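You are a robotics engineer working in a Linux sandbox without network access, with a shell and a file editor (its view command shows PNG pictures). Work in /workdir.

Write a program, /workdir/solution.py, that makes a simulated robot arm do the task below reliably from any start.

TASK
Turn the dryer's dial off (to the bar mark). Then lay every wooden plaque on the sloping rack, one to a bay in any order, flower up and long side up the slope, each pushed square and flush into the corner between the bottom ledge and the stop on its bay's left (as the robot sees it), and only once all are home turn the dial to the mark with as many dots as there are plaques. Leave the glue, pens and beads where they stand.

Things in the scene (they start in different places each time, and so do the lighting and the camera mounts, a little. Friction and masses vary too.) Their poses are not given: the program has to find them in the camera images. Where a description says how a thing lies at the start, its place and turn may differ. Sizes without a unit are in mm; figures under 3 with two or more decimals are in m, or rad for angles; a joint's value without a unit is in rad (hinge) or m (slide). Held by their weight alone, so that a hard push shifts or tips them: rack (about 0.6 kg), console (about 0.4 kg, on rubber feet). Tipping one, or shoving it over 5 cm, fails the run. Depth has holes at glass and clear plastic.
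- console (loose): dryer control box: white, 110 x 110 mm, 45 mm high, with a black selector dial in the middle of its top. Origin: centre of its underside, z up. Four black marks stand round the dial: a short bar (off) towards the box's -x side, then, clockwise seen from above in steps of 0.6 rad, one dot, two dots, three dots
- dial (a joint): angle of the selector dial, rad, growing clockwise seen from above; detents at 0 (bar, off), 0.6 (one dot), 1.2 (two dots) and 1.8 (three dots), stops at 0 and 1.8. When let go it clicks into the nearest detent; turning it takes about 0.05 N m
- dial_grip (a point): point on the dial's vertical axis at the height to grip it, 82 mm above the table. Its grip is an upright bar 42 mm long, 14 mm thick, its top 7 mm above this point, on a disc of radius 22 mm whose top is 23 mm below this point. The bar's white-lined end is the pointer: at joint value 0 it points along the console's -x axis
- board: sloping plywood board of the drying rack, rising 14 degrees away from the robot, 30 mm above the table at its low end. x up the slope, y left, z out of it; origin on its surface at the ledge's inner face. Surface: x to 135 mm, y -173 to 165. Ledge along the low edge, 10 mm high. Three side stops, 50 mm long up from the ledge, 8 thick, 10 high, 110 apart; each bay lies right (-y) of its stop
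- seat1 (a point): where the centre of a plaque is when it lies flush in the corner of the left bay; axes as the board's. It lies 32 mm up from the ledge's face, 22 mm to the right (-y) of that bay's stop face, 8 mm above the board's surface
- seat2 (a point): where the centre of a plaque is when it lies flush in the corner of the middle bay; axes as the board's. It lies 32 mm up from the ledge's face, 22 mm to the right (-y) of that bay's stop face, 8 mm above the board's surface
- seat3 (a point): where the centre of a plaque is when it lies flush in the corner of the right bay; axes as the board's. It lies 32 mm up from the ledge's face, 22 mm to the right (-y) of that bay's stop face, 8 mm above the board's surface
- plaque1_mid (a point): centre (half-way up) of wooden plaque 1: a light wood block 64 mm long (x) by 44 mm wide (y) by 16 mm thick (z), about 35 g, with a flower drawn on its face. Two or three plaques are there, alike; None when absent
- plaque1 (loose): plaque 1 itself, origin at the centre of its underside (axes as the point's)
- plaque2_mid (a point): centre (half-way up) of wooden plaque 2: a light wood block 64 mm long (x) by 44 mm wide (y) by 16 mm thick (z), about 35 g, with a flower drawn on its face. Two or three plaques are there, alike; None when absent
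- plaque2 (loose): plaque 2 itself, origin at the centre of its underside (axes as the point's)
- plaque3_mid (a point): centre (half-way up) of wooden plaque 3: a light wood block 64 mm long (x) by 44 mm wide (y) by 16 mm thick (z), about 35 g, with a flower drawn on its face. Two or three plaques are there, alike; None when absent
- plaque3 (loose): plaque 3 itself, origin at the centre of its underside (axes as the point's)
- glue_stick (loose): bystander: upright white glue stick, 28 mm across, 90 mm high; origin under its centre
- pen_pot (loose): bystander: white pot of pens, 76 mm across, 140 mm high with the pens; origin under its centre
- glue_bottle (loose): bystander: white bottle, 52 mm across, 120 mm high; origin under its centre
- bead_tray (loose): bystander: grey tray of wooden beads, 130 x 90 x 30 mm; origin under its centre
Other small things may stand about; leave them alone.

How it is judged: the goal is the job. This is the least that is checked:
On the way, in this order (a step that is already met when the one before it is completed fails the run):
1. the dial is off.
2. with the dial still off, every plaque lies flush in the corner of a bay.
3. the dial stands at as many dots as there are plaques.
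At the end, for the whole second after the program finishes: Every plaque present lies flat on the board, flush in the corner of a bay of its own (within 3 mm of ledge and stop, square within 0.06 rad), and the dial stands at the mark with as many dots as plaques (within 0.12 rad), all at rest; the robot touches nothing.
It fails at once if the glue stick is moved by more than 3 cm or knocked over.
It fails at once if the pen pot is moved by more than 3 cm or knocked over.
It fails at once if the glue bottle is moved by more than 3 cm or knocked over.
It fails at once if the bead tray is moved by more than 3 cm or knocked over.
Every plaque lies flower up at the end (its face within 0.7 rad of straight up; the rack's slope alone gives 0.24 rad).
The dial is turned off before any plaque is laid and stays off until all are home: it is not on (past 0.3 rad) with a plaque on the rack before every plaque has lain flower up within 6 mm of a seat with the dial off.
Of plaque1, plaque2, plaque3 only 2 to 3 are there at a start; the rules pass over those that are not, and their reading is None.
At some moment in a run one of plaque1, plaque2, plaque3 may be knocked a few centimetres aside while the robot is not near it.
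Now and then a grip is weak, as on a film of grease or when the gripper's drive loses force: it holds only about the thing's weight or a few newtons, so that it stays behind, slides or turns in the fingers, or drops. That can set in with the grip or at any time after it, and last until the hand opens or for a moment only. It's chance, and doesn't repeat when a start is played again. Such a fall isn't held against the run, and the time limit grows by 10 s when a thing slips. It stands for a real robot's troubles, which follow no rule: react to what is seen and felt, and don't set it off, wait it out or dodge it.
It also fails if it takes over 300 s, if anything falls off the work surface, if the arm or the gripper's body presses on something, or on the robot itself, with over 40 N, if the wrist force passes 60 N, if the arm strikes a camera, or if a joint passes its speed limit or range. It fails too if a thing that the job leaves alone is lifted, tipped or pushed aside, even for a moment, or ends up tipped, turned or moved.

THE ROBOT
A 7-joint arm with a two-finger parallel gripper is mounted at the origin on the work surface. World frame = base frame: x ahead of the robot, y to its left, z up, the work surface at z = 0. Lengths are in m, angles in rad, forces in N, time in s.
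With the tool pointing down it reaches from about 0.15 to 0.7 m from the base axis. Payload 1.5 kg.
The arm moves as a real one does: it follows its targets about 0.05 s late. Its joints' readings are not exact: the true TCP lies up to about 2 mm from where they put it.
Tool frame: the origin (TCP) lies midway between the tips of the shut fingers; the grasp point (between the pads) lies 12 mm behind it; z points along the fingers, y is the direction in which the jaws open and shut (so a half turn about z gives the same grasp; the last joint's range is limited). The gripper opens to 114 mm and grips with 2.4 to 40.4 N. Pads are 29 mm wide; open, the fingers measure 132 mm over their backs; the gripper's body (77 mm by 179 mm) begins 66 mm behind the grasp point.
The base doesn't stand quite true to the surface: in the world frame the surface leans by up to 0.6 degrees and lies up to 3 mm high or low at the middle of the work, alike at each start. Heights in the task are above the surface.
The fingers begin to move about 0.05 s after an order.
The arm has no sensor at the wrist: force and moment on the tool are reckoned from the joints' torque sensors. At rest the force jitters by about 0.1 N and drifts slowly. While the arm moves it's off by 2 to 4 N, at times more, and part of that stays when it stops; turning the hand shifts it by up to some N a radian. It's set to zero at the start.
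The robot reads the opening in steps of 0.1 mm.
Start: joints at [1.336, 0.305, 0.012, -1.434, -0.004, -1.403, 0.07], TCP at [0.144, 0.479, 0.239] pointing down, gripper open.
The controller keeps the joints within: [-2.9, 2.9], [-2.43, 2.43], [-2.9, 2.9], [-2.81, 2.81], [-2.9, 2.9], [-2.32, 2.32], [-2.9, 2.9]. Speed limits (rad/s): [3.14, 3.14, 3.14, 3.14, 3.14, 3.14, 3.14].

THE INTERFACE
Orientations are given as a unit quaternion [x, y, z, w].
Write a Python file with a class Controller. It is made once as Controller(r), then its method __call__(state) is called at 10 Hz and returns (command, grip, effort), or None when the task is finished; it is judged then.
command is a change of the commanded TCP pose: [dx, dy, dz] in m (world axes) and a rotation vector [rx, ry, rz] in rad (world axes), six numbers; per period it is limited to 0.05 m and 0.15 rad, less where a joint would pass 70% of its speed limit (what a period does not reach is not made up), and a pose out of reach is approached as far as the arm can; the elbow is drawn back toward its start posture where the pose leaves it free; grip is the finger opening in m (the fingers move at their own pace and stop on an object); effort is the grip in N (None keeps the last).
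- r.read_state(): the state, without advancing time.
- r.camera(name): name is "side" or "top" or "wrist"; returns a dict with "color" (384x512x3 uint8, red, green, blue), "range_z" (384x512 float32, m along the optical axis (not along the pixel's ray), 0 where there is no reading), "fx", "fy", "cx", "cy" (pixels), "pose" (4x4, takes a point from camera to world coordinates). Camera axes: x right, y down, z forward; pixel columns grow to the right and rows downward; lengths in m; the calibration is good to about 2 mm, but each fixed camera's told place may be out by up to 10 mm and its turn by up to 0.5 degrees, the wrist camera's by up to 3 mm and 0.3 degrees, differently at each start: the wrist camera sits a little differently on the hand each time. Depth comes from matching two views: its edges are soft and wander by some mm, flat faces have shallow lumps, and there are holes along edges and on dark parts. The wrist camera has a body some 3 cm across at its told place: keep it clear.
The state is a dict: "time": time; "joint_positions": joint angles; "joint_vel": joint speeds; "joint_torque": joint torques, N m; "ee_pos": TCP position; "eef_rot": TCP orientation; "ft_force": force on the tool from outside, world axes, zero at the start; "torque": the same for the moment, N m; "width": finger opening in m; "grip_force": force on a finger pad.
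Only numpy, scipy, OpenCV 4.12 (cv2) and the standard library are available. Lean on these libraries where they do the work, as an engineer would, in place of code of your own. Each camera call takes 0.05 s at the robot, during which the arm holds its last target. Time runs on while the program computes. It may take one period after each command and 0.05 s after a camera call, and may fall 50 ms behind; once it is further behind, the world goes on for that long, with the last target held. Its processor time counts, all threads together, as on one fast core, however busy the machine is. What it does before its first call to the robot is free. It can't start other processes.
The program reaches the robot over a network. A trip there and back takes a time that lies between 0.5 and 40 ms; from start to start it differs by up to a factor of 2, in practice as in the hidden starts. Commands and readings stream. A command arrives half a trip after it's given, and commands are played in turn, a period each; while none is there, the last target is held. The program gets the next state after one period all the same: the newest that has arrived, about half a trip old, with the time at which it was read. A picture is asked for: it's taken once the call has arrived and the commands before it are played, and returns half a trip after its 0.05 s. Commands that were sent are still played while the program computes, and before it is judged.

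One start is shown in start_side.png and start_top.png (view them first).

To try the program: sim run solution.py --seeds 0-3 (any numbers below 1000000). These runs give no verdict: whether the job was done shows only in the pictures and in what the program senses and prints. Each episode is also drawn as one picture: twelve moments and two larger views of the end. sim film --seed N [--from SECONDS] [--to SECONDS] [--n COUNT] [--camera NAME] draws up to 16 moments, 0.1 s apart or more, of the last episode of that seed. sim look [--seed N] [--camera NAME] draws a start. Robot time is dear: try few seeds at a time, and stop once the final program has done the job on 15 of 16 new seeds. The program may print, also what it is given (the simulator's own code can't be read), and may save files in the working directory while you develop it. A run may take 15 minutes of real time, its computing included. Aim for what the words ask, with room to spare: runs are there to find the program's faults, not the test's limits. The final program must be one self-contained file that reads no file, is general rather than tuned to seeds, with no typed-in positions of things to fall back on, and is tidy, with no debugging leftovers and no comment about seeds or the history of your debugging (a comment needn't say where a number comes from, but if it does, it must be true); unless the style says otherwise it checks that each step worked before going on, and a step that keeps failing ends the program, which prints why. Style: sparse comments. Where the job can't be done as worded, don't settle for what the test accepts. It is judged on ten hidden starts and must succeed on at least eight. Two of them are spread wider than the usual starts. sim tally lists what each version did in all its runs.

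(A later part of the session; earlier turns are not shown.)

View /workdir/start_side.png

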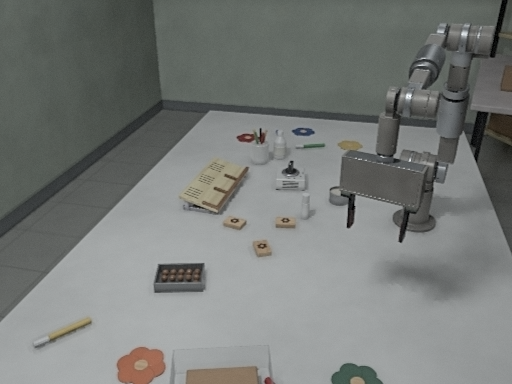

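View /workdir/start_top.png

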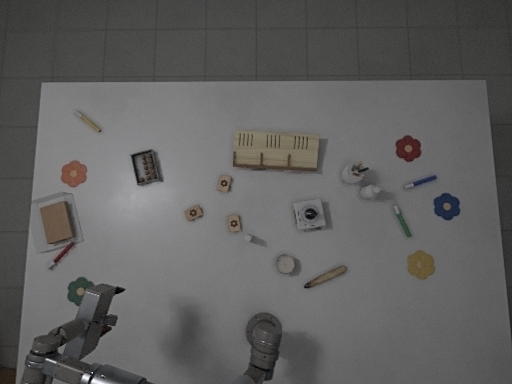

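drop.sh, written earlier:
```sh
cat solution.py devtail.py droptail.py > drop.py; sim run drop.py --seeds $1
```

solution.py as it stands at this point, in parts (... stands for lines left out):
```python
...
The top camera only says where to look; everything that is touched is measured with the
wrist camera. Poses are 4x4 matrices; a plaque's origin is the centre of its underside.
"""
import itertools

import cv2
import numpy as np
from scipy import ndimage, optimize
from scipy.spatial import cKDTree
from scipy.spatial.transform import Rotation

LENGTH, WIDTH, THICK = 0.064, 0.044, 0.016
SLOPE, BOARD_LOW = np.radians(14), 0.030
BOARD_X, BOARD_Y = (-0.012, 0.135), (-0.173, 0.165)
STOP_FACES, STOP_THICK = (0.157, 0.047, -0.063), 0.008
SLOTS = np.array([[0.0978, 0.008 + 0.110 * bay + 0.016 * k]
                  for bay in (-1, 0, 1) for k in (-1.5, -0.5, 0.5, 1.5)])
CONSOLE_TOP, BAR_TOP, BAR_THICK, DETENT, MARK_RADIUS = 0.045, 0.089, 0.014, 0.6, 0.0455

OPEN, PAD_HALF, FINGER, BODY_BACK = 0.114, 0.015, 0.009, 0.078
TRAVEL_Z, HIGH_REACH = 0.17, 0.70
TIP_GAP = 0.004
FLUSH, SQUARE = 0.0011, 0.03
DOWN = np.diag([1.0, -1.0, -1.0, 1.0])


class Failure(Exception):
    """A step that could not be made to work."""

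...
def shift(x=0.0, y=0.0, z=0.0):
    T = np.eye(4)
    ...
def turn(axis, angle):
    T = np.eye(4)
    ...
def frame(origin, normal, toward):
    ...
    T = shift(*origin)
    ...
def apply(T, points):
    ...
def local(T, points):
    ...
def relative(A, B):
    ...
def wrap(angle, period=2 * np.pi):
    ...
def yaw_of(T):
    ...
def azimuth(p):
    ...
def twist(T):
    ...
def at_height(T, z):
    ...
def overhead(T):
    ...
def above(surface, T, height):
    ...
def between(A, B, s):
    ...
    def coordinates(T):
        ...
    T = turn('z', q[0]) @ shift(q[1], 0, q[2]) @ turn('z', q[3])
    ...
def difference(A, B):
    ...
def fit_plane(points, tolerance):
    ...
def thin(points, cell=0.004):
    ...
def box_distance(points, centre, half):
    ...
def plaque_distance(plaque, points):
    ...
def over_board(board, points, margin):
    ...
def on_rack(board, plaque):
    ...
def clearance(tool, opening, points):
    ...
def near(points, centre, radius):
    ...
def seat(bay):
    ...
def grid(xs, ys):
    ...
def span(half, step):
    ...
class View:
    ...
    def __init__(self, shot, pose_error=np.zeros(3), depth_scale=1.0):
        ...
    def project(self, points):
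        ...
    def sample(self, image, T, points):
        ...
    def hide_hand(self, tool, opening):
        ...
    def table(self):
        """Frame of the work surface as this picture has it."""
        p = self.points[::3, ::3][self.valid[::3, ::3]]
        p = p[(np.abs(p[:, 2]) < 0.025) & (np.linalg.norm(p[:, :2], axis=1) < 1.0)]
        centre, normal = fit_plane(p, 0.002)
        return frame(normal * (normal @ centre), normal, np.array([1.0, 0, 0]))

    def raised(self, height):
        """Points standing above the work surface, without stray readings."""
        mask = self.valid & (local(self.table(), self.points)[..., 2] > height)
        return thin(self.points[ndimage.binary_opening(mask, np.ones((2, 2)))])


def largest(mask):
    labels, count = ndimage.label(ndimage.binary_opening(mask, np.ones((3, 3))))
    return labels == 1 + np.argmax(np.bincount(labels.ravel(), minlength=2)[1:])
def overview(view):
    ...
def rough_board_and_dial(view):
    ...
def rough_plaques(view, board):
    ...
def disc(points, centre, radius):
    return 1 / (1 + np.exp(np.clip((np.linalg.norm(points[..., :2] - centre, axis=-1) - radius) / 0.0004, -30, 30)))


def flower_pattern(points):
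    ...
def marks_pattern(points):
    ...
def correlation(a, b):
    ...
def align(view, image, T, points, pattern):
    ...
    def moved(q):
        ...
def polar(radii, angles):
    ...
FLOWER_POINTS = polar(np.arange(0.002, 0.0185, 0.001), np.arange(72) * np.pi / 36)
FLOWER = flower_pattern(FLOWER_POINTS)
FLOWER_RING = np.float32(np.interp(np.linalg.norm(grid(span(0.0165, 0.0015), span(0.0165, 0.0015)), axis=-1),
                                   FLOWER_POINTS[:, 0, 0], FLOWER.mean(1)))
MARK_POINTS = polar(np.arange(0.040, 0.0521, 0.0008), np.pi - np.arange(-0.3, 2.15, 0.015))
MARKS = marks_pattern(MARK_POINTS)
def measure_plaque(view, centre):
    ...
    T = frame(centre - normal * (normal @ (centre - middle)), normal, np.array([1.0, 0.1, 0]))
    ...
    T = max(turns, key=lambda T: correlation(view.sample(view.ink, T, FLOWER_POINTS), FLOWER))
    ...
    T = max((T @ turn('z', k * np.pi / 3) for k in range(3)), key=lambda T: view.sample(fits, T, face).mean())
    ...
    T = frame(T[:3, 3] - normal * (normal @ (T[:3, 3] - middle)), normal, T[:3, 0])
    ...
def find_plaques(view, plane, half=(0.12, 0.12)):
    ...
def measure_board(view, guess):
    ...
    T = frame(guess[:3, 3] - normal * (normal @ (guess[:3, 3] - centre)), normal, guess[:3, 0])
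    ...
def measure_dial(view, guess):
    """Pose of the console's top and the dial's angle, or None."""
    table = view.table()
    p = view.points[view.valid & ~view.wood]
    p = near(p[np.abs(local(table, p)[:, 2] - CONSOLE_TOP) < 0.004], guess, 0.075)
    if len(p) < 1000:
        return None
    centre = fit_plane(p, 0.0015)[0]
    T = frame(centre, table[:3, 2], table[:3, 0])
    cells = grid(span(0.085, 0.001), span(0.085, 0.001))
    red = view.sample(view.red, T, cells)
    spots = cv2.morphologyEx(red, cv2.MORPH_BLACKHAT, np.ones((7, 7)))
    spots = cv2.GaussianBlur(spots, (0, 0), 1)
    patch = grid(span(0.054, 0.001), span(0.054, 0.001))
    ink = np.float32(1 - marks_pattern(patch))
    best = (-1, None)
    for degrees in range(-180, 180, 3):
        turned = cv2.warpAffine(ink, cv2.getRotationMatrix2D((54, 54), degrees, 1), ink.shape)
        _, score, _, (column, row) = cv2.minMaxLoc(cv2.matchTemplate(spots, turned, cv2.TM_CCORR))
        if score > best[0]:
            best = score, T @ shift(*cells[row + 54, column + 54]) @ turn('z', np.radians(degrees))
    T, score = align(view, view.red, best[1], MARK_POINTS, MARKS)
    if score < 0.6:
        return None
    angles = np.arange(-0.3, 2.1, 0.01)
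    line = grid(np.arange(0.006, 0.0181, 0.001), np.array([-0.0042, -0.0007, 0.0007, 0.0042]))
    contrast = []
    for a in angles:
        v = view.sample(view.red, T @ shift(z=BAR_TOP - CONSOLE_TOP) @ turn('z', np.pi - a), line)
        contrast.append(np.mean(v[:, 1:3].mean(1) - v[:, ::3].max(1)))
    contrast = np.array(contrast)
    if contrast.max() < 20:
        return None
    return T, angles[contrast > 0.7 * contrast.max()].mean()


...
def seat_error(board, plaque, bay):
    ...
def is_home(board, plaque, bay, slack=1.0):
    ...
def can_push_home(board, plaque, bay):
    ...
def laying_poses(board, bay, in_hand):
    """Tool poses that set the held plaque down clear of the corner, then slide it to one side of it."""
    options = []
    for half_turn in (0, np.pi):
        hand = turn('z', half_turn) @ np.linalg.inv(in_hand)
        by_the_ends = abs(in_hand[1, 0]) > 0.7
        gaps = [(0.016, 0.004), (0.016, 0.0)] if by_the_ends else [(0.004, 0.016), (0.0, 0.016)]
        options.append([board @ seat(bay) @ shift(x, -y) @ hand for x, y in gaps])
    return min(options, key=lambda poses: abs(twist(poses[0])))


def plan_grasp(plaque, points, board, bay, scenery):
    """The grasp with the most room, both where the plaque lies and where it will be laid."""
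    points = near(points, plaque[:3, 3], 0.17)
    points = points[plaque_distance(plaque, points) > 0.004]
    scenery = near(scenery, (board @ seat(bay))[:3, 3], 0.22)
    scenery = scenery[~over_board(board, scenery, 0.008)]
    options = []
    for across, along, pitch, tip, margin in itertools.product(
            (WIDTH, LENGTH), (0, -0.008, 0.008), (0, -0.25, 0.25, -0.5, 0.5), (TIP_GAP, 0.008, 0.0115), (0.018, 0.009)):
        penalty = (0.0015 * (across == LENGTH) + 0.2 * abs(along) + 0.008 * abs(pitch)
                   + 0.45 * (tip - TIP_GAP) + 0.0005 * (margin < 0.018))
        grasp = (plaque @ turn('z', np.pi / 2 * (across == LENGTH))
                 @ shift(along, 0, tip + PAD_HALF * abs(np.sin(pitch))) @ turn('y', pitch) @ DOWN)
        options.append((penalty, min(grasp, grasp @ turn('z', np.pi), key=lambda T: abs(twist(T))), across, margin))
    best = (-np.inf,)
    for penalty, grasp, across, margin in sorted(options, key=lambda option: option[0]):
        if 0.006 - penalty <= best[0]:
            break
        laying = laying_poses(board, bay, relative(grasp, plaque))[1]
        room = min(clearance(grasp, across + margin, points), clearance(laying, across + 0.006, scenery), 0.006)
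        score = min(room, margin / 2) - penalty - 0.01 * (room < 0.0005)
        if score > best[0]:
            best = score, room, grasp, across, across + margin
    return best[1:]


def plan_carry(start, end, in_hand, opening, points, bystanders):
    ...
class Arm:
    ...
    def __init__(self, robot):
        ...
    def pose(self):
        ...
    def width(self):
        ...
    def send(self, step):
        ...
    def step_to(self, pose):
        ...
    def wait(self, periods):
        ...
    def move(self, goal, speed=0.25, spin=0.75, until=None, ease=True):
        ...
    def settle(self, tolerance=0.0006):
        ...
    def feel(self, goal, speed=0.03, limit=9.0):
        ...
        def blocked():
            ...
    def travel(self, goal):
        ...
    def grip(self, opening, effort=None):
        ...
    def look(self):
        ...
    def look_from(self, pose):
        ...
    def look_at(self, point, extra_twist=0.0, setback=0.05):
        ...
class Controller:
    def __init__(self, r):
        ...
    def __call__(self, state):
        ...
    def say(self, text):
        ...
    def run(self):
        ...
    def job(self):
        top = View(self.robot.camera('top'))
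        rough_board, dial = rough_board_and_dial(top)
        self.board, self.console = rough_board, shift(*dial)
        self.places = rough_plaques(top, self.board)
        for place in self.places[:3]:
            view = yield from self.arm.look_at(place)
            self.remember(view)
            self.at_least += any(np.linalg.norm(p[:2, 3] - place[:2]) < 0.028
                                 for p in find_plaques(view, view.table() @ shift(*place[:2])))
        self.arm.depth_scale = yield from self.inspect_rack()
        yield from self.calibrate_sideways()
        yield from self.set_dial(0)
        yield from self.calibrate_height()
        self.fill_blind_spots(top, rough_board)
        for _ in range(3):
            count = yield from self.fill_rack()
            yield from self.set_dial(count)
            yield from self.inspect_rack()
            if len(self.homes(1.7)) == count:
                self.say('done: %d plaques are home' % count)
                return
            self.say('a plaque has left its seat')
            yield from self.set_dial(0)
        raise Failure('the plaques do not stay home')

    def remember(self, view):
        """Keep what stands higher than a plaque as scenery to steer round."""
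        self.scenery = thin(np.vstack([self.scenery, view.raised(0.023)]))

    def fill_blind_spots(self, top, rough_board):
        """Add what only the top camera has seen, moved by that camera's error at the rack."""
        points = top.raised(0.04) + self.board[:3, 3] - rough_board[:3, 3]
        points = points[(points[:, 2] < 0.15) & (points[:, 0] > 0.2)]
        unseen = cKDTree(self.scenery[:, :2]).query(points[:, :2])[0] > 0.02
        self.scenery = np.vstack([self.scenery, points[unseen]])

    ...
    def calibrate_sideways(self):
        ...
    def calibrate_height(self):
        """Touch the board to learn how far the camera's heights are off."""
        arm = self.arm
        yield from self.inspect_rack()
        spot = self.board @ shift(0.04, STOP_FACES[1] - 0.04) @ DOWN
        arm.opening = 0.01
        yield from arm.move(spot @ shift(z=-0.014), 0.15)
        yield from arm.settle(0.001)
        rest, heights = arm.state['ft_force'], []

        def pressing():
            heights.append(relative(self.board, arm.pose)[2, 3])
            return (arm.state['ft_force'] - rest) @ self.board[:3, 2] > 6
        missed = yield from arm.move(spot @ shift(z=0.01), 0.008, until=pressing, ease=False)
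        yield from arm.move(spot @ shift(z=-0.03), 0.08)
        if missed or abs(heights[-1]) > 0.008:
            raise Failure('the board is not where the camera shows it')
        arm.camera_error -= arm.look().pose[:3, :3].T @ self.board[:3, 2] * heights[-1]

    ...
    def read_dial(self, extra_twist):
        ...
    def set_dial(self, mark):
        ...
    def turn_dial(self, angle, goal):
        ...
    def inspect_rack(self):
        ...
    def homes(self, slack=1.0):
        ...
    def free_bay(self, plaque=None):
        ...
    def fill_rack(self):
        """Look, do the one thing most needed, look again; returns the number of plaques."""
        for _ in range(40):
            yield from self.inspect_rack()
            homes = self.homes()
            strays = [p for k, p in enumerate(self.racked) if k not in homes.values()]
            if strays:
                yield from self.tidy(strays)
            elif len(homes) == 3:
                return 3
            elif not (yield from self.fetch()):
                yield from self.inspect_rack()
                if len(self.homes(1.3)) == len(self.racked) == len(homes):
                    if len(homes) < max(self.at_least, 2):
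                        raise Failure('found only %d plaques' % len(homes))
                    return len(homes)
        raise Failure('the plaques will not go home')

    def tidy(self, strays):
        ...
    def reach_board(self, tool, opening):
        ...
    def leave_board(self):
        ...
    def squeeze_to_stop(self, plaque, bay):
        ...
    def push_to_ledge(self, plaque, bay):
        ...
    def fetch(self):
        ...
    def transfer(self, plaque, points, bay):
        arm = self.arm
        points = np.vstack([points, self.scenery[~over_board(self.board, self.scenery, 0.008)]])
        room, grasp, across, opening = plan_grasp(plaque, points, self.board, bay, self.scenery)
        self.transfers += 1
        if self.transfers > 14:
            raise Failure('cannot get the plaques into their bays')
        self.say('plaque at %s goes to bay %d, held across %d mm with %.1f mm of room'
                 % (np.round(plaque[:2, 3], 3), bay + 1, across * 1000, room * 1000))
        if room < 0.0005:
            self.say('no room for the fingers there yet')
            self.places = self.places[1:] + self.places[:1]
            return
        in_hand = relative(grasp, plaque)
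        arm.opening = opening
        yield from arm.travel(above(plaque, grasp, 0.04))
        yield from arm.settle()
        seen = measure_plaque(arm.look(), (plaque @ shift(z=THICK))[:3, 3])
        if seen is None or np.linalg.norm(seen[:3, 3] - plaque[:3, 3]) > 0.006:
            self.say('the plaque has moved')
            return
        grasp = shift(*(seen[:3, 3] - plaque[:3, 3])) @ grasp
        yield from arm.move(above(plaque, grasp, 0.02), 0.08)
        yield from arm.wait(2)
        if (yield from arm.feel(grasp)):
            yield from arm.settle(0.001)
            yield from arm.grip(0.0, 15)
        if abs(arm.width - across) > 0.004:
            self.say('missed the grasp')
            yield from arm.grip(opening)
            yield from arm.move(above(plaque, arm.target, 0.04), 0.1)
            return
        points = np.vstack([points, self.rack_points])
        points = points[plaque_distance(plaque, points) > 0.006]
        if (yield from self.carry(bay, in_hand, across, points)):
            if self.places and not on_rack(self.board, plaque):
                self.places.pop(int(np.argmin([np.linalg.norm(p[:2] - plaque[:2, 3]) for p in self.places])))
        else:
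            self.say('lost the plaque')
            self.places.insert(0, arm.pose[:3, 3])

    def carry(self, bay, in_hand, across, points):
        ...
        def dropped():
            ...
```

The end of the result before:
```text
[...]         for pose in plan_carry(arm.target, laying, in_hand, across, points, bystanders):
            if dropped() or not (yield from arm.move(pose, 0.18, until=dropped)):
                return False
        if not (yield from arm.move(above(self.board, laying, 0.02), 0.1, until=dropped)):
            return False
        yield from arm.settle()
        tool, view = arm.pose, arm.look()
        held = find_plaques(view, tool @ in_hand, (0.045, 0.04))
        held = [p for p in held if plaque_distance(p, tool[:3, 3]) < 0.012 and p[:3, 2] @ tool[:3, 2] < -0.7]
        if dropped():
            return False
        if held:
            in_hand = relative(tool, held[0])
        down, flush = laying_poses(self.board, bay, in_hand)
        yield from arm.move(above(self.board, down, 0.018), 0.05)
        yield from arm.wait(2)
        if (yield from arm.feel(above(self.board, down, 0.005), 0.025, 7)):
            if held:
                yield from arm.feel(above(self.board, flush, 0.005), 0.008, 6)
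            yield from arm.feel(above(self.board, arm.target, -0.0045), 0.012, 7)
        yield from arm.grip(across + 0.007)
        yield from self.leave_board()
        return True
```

```bash
cd /workdir; python3 - <<'E'
s=open('solution.py').read()
def rep(a,b,n=1):
    global s
    assert s.count(a)==n,(a,s.count(a))
    s=s.replace(a,b)
rep('''    def raised(self, height):
        """Points standing above the work surface, without stray readings."""
        mask = self.valid & (local(self.table(), self.points)[..., 2] > height)
''','''    def raised(self, height, wood_height=0.0):
        """Points standing above the work surface, without stray readings."""
        z = local(self.table(), self.points)[..., 2]
        mask = self.valid & (z > height) & (~self.wood | (z > wood_height))
''')
rep('''"""Keep what stands higher than a plaque as scenery to steer round."""''','''"""Keep what is neither plaque nor rack as scenery to steer round."""''')
rep("view.raised(0.023)]","view.raised(0.023, wood_height=0.085)]")
rep("(points[:, 0] > 0.2)]","(points[:, 0] > 0.2) & ~over_board(self.board, points, 0.025)]")
rep("""                self.say('done: %d plaques are home' % count)
                return
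""","""                errors = np.abs([seat_error(self.board, self.racked[k], bay)[:3]
                                 for bay, k in self.homes(1.7).items()])
                self.say('done: %d plaques home, within %.1f mm and %.3f rad'
                         % (count, errors[:, :2].max() * 1000, errors[:, 2].max()))
                return
""")
rep("self.homes(1.7)","self.homes(SLACK)",2)
rep("else 1.7)","else SLACK)")
rep("self.homes(1.3)","self.homes(SLACK)")
rep("FLUSH, SQUARE = 0.0011, 0.03","FLUSH, SQUARE, SLACK = 0.0011, 0.03, 1.6")
rep("""            (WIDTH, LENGTH), (0, -0.008, 0.008), (0, -0.25, 0.25, -0.5, 0.5), (TIP_GAP""","""            (WIDTH, LENGTH), (0, -0.008, 0.008), (0, -0.25, 0.25, -0.5, 0.5),
            (TIP_GAP""")
rep("""    options = []
    for half_turn in (0, np.pi):
        hand = turn('z', half_turn) @ np.linalg.inv(in_hand)
        by_the_ends = abs(in_hand[1, 0]) > 0.7
        gaps = [(0.016, 0.004), (0.016, 0.0)] if by_the_ends else [(0.004, 0.016), (0.0, 0.016)]
        options.append([board @ seat(bay) @ shift(x, -y) @ hand for x, y in gaps])
""","""    by_the_ends = abs(in_hand[1, 0]) > 0.7
    gaps = [(0.016, 0.004), (0.016, 0.0)] if by_the_ends else [(0.004, 0.016), (0.0, 0.016)]
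    options = [[board @ seat(bay) @ shift(x, -y) @ turn('z', half_turn) @ np.linalg.inv(in_hand) for x, y in gaps]
               for half_turn in (0, np.pi)]
""")
rep("""    cells = grid(span(0.085, 0.001), span(0.085, 0.001))
    red = view.sample(view.red, T, cells)
    spots = cv2.morphologyEx(red, cv2""","""    cells = grid(span(0.085, 0.001), span(0.085, 0.001))
    spots = cv2.morphologyEx(view.sample(view.red, T, cells), cv2""")
rep("""    return 1 / (1 + np.exp(np.clip((np.linalg.norm(points[..., :2] - centre, axis=-1) - radius) / 0.0004, -30, 30)))
""","""    return special.expit((radius - np.linalg.norm(points[..., :2] - centre, axis=-1)) / 0.0004)
""")
rep("import ndimage, optimize","import ndimage, optimize, special")
rep("""        arm.camera_error -= arm.look().pose""","""        arm.camera_error -= arm.look().pose""")
open('solution.py','w').write(s)
E
awk 'length>118{print FILENAME": "FNR}' solution.py; bash drop.sh 19-20 | grep -v "  console"
```

```text
seed 19: ran (176.41 s, 2.57 s of it while the program computed)
  peaks (forces smoothed over 0.04 s; joint_speed as a share of its limit): {'wrist_N': 12.93, 'joint_speed': 0.57}
  printed:
          rack [-9.8 -7.6  4.6] -0.009 []
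     18.4 s: dial reads 0.62, wanted 0.00
     29.4 s: dial reads -0.01, wanted 0.00
          rack [-0.2 -2.2 -0.7] 0.0046 []
          rack [ 1.1  0.1 -0.9] -0.002 []
     41.7 s: plaque at [0.381 0.192] goes to bay 3, held across 64 mm with 6.0 mm of room
       DROP 52.0833 [23. 53. 40.]
     52.6 s: lost the plaque
          rack [ 0.1 -0.3  0.1] 0.0018 [(1, -4.8, 11.5, 147.3)]
     56.7 s: plaque at [ 0.611 -0.069] goes to bay 2, held across 44 mm with 6.0 mm of room
       DROP 61.525 [28. 14. 16.]
     62.0 s: lost the plaque
          rack [-0.2  0.2 -0.1] -0.0015 [(1, -4.8, 11.3, 138.8)]
     64.7 s: plaque at [ 0.611 -0.068] goes to bay 2, held across 44 mm with 6.0 mm of room
       DROP 69.5667 [29. 14. 17.]
     70.1 s: lost the plaque
          rack [0.1 0.1 0. ] -0.0012 [(1, -4.9, 10.9, 131.6)]
     72.8 s: plaque at [ 0.611 -0.068] goes to bay 2, held across 44 mm with 6.0 mm of room
          rack [ 0.  -0.1  0. ] 0.0012 [(1, -0.3, 15.7, -3.7)]
     85.9 s: bay 2: -0.3 mm from the ledge, 15.7 mm from the stop, skew -0.004
     90.6 s: plaque and stop together measure 51.9 mm
          rack [-0.1  0.1 -0. ] -0.001 [(1, -0.6, 0.2, -0.6)]
    100.4 s: plaque at [0.457 0.297] goes to bay 3, held across 44 mm with 6.0 mm of room
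          rack [-0.3  0.   0.1] -0.0008 [(2, -0.2, 16.4, 1.9), (1, -0.3, 0.2, -2.0)]
    118.4 s: bay 3: -0.2 mm from the ledge, 16.4 mm from the stop, skew 0.002
    123.7 s: plaque and stop together measure 52.0 mm
          rack [ 0.   0.  -0.1] -0.0005 [(2, -0.2, 0.0, 5.1), (1, -0.3, 0.2, 5.8)]
    131.8 s: plaque at [0.504 0.188] goes to bay 1, held across 44 mm with 6.0 mm of room
          rack [0.  0.  0.1] -0.0001 [(2, -0.2, 0.0, 1.5), (1, -0.4, 0.1, 3.5), (0, 0.2, 16.3, 1.2)]
    147.6 s: bay 1: 0.2 mm from the ledge, 16.3 mm from the stop, skew 0.001
    153.1 s: plaque and stop together measure 51.9 mm
          rack [-0.   0.  -0.1] -0.0002 [(2, -0.2, 0.0, 6.5), (1, -0.4, 0.2, 4.4), (0, -0.3, 0.1, 1.9)]
    160.0 s: dial reads -0.00, wanted 1.80
    171.5 s: dial reads 1.81, wanted 1.80
          rack [ 0.1 -0.3  0.1] 0.0021 [(2, -0.4, -0.1, -4.5), (1, -0.4, 0.1, 3.1), (0, -0.2, -0.0, -1.8)]
    174.8 s: done: 3 plaques home, within 0.4 mm and 0.004 rad
    rec/021.pkl cam [-1.6 -0.2 -0.7]
seed 20: ran (182.97 s, 2.39 s of it while the program computed)
  peaks (forces smoothed over 0.04 s; joint_speed as a share of its limit): {'wrist_N': 13.0, 'joint_speed': 0.5}
  printed:
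          rack [-3.3 10.4 -8.9] -0.0208 []
     20.3 s: dial reads 1.25, wanted 0.00
     32.4 s: dial reads -0.02, wanted 0.00
          rack [ 0.1 -0.5  0.3] -0.0008 []
          rack [ 0.8 -0.4 -2.1] 0.0013 []
     44.1 s: plaque at [0.566 0.174] goes to bay 3, held across 44 mm with 6.0 mm of room
       DROP 52.2667 [36. 25. 40.]
     52.8 s: lost the plaque
          rack [ 0.1 -0.1  0.2] 0.0002 [(1, 0.7, 49.9, -59.8)]
     55.5 s: plaque at [ 0.664 -0.1  ] goes to bay 2, held across 44 mm with 0.7 mm of room
       DROP 62.1583 [47.  2. 55.]
     62.7 s: lost the plaque
          rack [-2.   0.6  0.5] -0.0074 [(1, 0.6, 8.8, 55.3)]
     65.4 s: bay 2: 0.6 mm from the ledge, 8.8 mm from the stop, skew 0.055
     69.8 s: plaque and stop together measure 51.9 mm
          rack [-0.2  0.2 -0. ] -0.0015 [(1, 1.2, 0.1, -0.2)]
     73.1 s: bay 2: 1.2 mm from the ledge, 0.1 mm from the stop, skew -0.000
          rack [ 0.  -0.1 -0. ] 0.0007 [(1, -0.5, 0.0, -6.8)]
     89.8 s: plaque at [0.7  0.15] goes to bay 3, held across 44 mm with 4.7 mm of room
     95.1 s: lost the plaque
          rack [-0.   0.2  0. ] -0.0007 [(1, -0.5, 0.1, -0.9)]
    101.3 s: plaque at [0.698 0.149] goes to bay 3, held across 64 mm with 6.0 mm of room
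          rack [-0.1 -0.3  0. ] 0.0006 [(1, -0.4, -0.1, -2.4), (2, 16.4, 0.2, -5.4)]
    123.6 s: bay 3: 16.4 mm from the ledge, 0.2 mm from the stop, skew -0.005
          rack [-0.1  0.3  0. ] -0.001 [(2, -0.2, 0.1, 1.1), (1, -0.3, 0.2, 5.1)]
    137.8 s: plaque at [0.384 0.236] goes to bay 1, held across 44 mm with 6.0 mm of room
          rack [ 0.1 -0.2  0.1] 0.001 [(2, -0.4, -0.1, -4.4), (1, -0.4, -0.0, -0.4), (0, -0.3, 15.3, -2.6)]
    155.2 s: bay 1: -0.3 mm from the ledge, 15.3 mm from the stop, skew -0.003
    160.3 s: plaque and stop together measure 51.9 mm
          rack [-0.   0.2 -0.1] -0.0004 [(2, -0.4, 0.0, -2.5), (1, -0.4, 0.2, 3.6), (0, -0.4, 0.1, 0.7)]
    167.2 s: dial reads -0.00, wanted 1.80
    178.6 s: dial reads 1.81, wanted 1.80
          rack [-0.  -0.3  0. ] 0.0008 [(2, -0.4, -0.1, -2.8), (1, -0.4, -0.1, 1.2), (0, -0.3, -0.2, -3.5)]
    181.3 s: done: 3 plaques home, within 0.4 mm and 0.004 rad
    rec/022.pkl cam [-0.3  0.3 -1.8]
seed 19 drawn, picture: /workdir/pics/film_26_19.png
seed 20 drawn, picture: /workdir/pics/film_26_20.png
2 run
```

```bash
cd /workdir; python3 - <<'E'
s=open('solution.py').read()
def rep(a,b,n=1):
    global s
    assert s.count(a)==n,(a,s.count(a))
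    s=s.replace(a,b)
rep("score = min(room, margin / 2) - penalty - 0.01 * (room < 0.0005)","score = min(room, margin / 2) - penalty - 8 * max(0.001 - room, 0)")
rep("if room < 0.0005:","if room < (-0.0015 if on_rack(self.board, plaque) else 0.0005):")
open('solution.py','w').write(s)
E
sim run solution.py --seeds 500-503; sim run solution.py --seeds 504-507
```

```text
seed 500: ran (117.42 s, 1.52 s of it while the program computed)
  peaks (forces smoothed over 0.04 s; joint_speed as a share of its limit): {'wrist_N': 14.64, 'joint_speed': 0.5}
  printed:
     17.9 s: dial reads 1.21, wanted 0.00
     29.6 s: dial reads -0.00, wanted 0.00
     40.9 s: plaque at [0.486 0.144] goes to bay 2, held across 44 mm with 6.0 mm of room
     57.6 s: bay 2: -0.4 mm from the ledge, 16.6 mm from the stop, skew 0.002
     63.1 s: plaque and stop together measure 51.9 mm
     68.8 s: plaque at [0.562 0.325] goes to bay 1, held across 44 mm with 6.0 mm of room
     84.4 s: bay 1: -0.2 mm from the ledge, 15.6 mm from the stop, skew -0.000
     89.5 s: plaque and stop together measure 51.9 mm
    103.2 s: dial reads 0.00, wanted 1.20
    113.9 s: dial reads 1.24, wanted 1.20
    116.0 s: done: 2 plaques home, within 0.6 mm and 0.005 rad
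seed 501: ran (123.9 s, 1.57 s of it while the program computed)
  peaks (forces smoothed over 0.04 s; joint_speed as a share of its limit): {'wrist_N': 14.1, 'joint_speed': 0.53}
  printed:
     19.2 s: dial reads 0.62, wanted 0.00
     30.8 s: dial reads 0.00, wanted 0.00
     42.6 s: plaque at [0.521 0.26 ] goes to bay 2, held across 44 mm with 6.0 mm of room
     58.4 s: bay 2: -0.1 mm from the ledge, 16.6 mm from the stop, skew 0.000
     63.1 s: plaque and stop together measure 51.9 mm
     69.1 s: plaque at [0.502 0.455] goes to bay 1, held across 44 mm with 6.0 mm of room
     87.7 s: bay 1: 0.8 mm from the ledge, 15.6 mm from the stop, skew -0.013
     93.1 s: plaque and stop together measure 51.9 mm
    109.2 s: dial reads -0.01, wanted 1.20
    120.2 s: dial reads 1.22, wanted 1.20
    122.4 s: done: 2 plaques home, within 0.2 mm and 0.006 rad
seed 502: ran (152.71 s, 1.84 s of it while the program computed)
  peaks (forces smoothed over 0.04 s; joint_speed as a share of its limit): {'wrist_N': 13.2, 'joint_speed': 0.47}
  printed:
     20.6 s: dial reads 1.23, wanted 0.00
     31.9 s: dial reads 0.00, wanted 0.00
     43.9 s: plaque at [0.453 0.247] goes to bay 3, held across 44 mm with 6.0 mm of room
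     62.6 s: bay 3: -0.6 mm from the ledge, 17.0 mm from the stop, skew 0.002
     68.3 s: plaque and stop together measure 51.9 mm
     74.8 s: plaque at [0.635 0.36 ] goes to bay 2, held across 44 mm with 6.0 mm of room
     92.7 s: bay 2: -0.4 mm from the ledge, 16.6 mm from the stop, skew -0.007
     97.9 s: plaque and stop together measure 51.9 mm
    104.7 s: plaque at [0.329 0.379] goes to bay 1, held across 44 mm with 6.0 mm of room
    123.3 s: bay 1: 0.2 mm from the ledge, 16.1 mm from the stop, skew 0.004
    128.5 s: plaque and stop together measure 51.9 mm
    135.6 s: dial reads 0.00, wanted 1.80
    147.3 s: dial reads 1.81, wanted 1.80
    151.2 s: done: 3 plaques home, within 0.5 mm and 0.003 rad
seed 503: ran (125.18 s, 1.52 s of it while the program computed)
  peaks (forces smoothed over 0.04 s; joint_speed as a share of its limit): {'wrist_N': 13.98, 'joint_speed': 0.46}
  printed:
     17.6 s: dial reads 1.81, wanted 0.00
     30.1 s: dial reads -0.01, wanted 0.00
     43.4 s: plaque at [0.44  0.454] goes to bay 2, held across 44 mm with 6.0 mm of room
     61.8 s: bay 2: 0.1 mm from the ledge, 15.5 mm from the stop, skew -0.010
     67.0 s: plaque and stop together measure 51.9 mm
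     72.5 s: plaque at [0.546 0.231] goes to bay 1, held across 44 mm with 4.8 mm of room
     90.4 s: bay 1: -0.1 mm from the ledge, 14.9 mm from the stop, skew -0.001
     95.7 s: plaque and stop together measure 51.9 mm
    110.1 s: dial reads -0.01, wanted 1.20
    121.0 s: dial reads 1.22, wanted 1.20
    123.7 s: done: 2 plaques home, within 0.6 mm and 0.007 rad
seed 500 drawn, picture: /workdir/pics/film_30_500.png
seed 501 drawn, picture: /workdir/pics/film_30_501.png
seed 502 drawn, picture: /workdir/pics/film_30_502.png
seed 503 drawn, picture: /workdir/pics/film_30_503.png
4 run
seed 504: ran (144.49 s, 1.98 s of it while the program computed)
  peaks (forces smoothed over 0.04 s; joint_speed as a share of its limit): {'wrist_N': 13.17, 'joint_speed': 0.52}
  printed:
     18.0 s: dial reads 1.23, wanted 0.00
     29.0 s: dial reads 0.01, wanted 0.00
     40.7 s: plaque at [0.381 0.276] goes to bay 3, held across 44 mm with 6.0 mm of room
     58.8 s: bay 3: -0.4 mm from the ledge, 15.7 mm from the stop, skew -0.009
     64.1 s: plaque and stop together measure 51.9 mm
     70.0 s: plaque at [0.538 0.235] goes to bay 2, held across 44 mm with 6.0 mm of room
     86.5 s: bay 2: -0.4 mm from the ledge, 15.2 mm from the stop, skew -0.007
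     91.7 s: plaque and stop together measure 51.9 mm
     97.2 s: plaque at [0.424 0.129] goes to bay 1, held across 64 mm with 6.0 mm of room
    114.9 s: bay 1: 14.8 mm from the ledge, 0.0 mm from the stop, skew 0.008
    128.2 s: dial reads 0.01, wanted 1.80
    139.7 s: dial reads 1.86, wanted 1.80
    143.0 s: done: 3 plaques home, within 0.5 mm and 0.010 rad
seed 505: ran (120.69 s, 1.52 s of it while the program computed)
  peaks (forces smoothed over 0.04 s; joint_speed as a share of its limit): {'wrist_N': 13.33, 'joint_speed': 0.46}
  printed:
     16.2 s: dial reads 1.80, wanted 0.00
     29.0 s: dial reads 0.00, wanted 0.00
     41.0 s: plaque at [0.377 0.166] goes to bay 2, held across 44 mm with 4.6 mm of room
     57.0 s: bay 2: -0.3 mm from the ledge, 16.6 mm from the stop, skew 0.007
     61.8 s: plaque and stop together measure 51.9 mm
     67.5 s: plaque at [0.571 0.329] goes to bay 1, held across 44 mm with 6.0 mm of room
     86.3 s: bay 1: -0.4 mm from the ledge, 15.9 mm from the stop, skew -0.001
     92.1 s: plaque and stop together measure 51.9 mm
    105.8 s: dial reads 0.00, wanted 1.20
    116.7 s: dial reads 1.22, wanted 1.20
    119.2 s: done: 2 plaques home, within 0.3 mm and 0.003 rad
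seed 506: ran (119.46 s, 1.49 s of it while the program computed)
  peaks (forces smoothed over 0.04 s; joint_speed as a share of its limit): {'wrist_N': 13.06, 'joint_speed': 0.54}
  printed:
     16.8 s: dial reads 1.20, wanted 0.00
     28.0 s: dial reads -0.02, wanted 0.00
     40.4 s: plaque at [0.649 0.2  ] goes to bay 2, held across 44 mm with 6.0 mm of room
     55.7 s: bay 2: -0.2 mm from the ledge, 16.6 mm from the stop, skew -0.008
     60.4 s: plaque and stop together measure 51.9 mm
     66.1 s: plaque at [0.467 0.288] goes to bay 1, held across 44 mm with 6.0 mm of room
     84.9 s: bay 1: 0.4 mm from the ledge, 15.9 mm from the stop, skew 0.006
     90.4 s: plaque and stop together measure 52.0 mm
    103.4 s: dial reads -0.02, wanted 1.20
    115.0 s: dial reads 1.22, wanted 1.20
    118.0 s: done: 2 plaques home, within 0.4 mm and 0.008 rad
seed 507: ran (167.98 s, 1.77 s of it while the program computed)
  peaks (forces smoothed over 0.04 s; joint_speed as a share of its limit): {'wrist_N': 13.07, 'joint_speed': 0.47}
  printed:
     20.8 s: dial reads 1.80, wanted 0.00
     32.7 s: dial reads 0.00, wanted 0.00
     45.7 s: plaque at [0.485 0.458] goes to bay 3, held across 44 mm with 6.0 mm of room
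     51.5 s: lost the plaque
     59.3 s: plaque at [0.483 0.456] goes to bay 3, held across 44 mm with 6.0 mm of room
     78.0 s: bay 3: 0.3 mm from the ledge, 16.1 mm from the stop, skew 0.012
     83.6 s: plaque and stop together measure 51.9 mm
     93.3 s: plaque at [0.692 0.183] goes to bay 2, held across 44 mm with 6.0 mm of room
    109.3 s: bay 2: -0.0 mm from the ledge, 15.5 mm from the stop, skew 0.012
    114.0 s: plaque and stop together measure 51.9 mm
    121.0 s: plaque at [0.377 0.308] goes to bay 1, held across 44 mm with 6.0 mm of room
    138.8 s: bay 1: -0.0 mm from the ledge, 14.7 mm from the stop, skew 0.007
    143.8 s: plaque and stop together measure 51.9 mm
    150.6 s: dial reads 0.00, wanted 1.80
    162.3 s: dial reads 1.81, wanted 1.80
    166.5 s: done: 3 plaques home, within 0.4 mm and 0.004 rad
seed 504 drawn, picture: /workdir/pics/film_34_504.png
seed 505 drawn, picture: /workdir/pics/film_34_505.png
seed 506 drawn, picture: /workdir/pics/film_34_506.png
seed 507 drawn, picture: /workdir/pics/film_34_507.png
4 run
```

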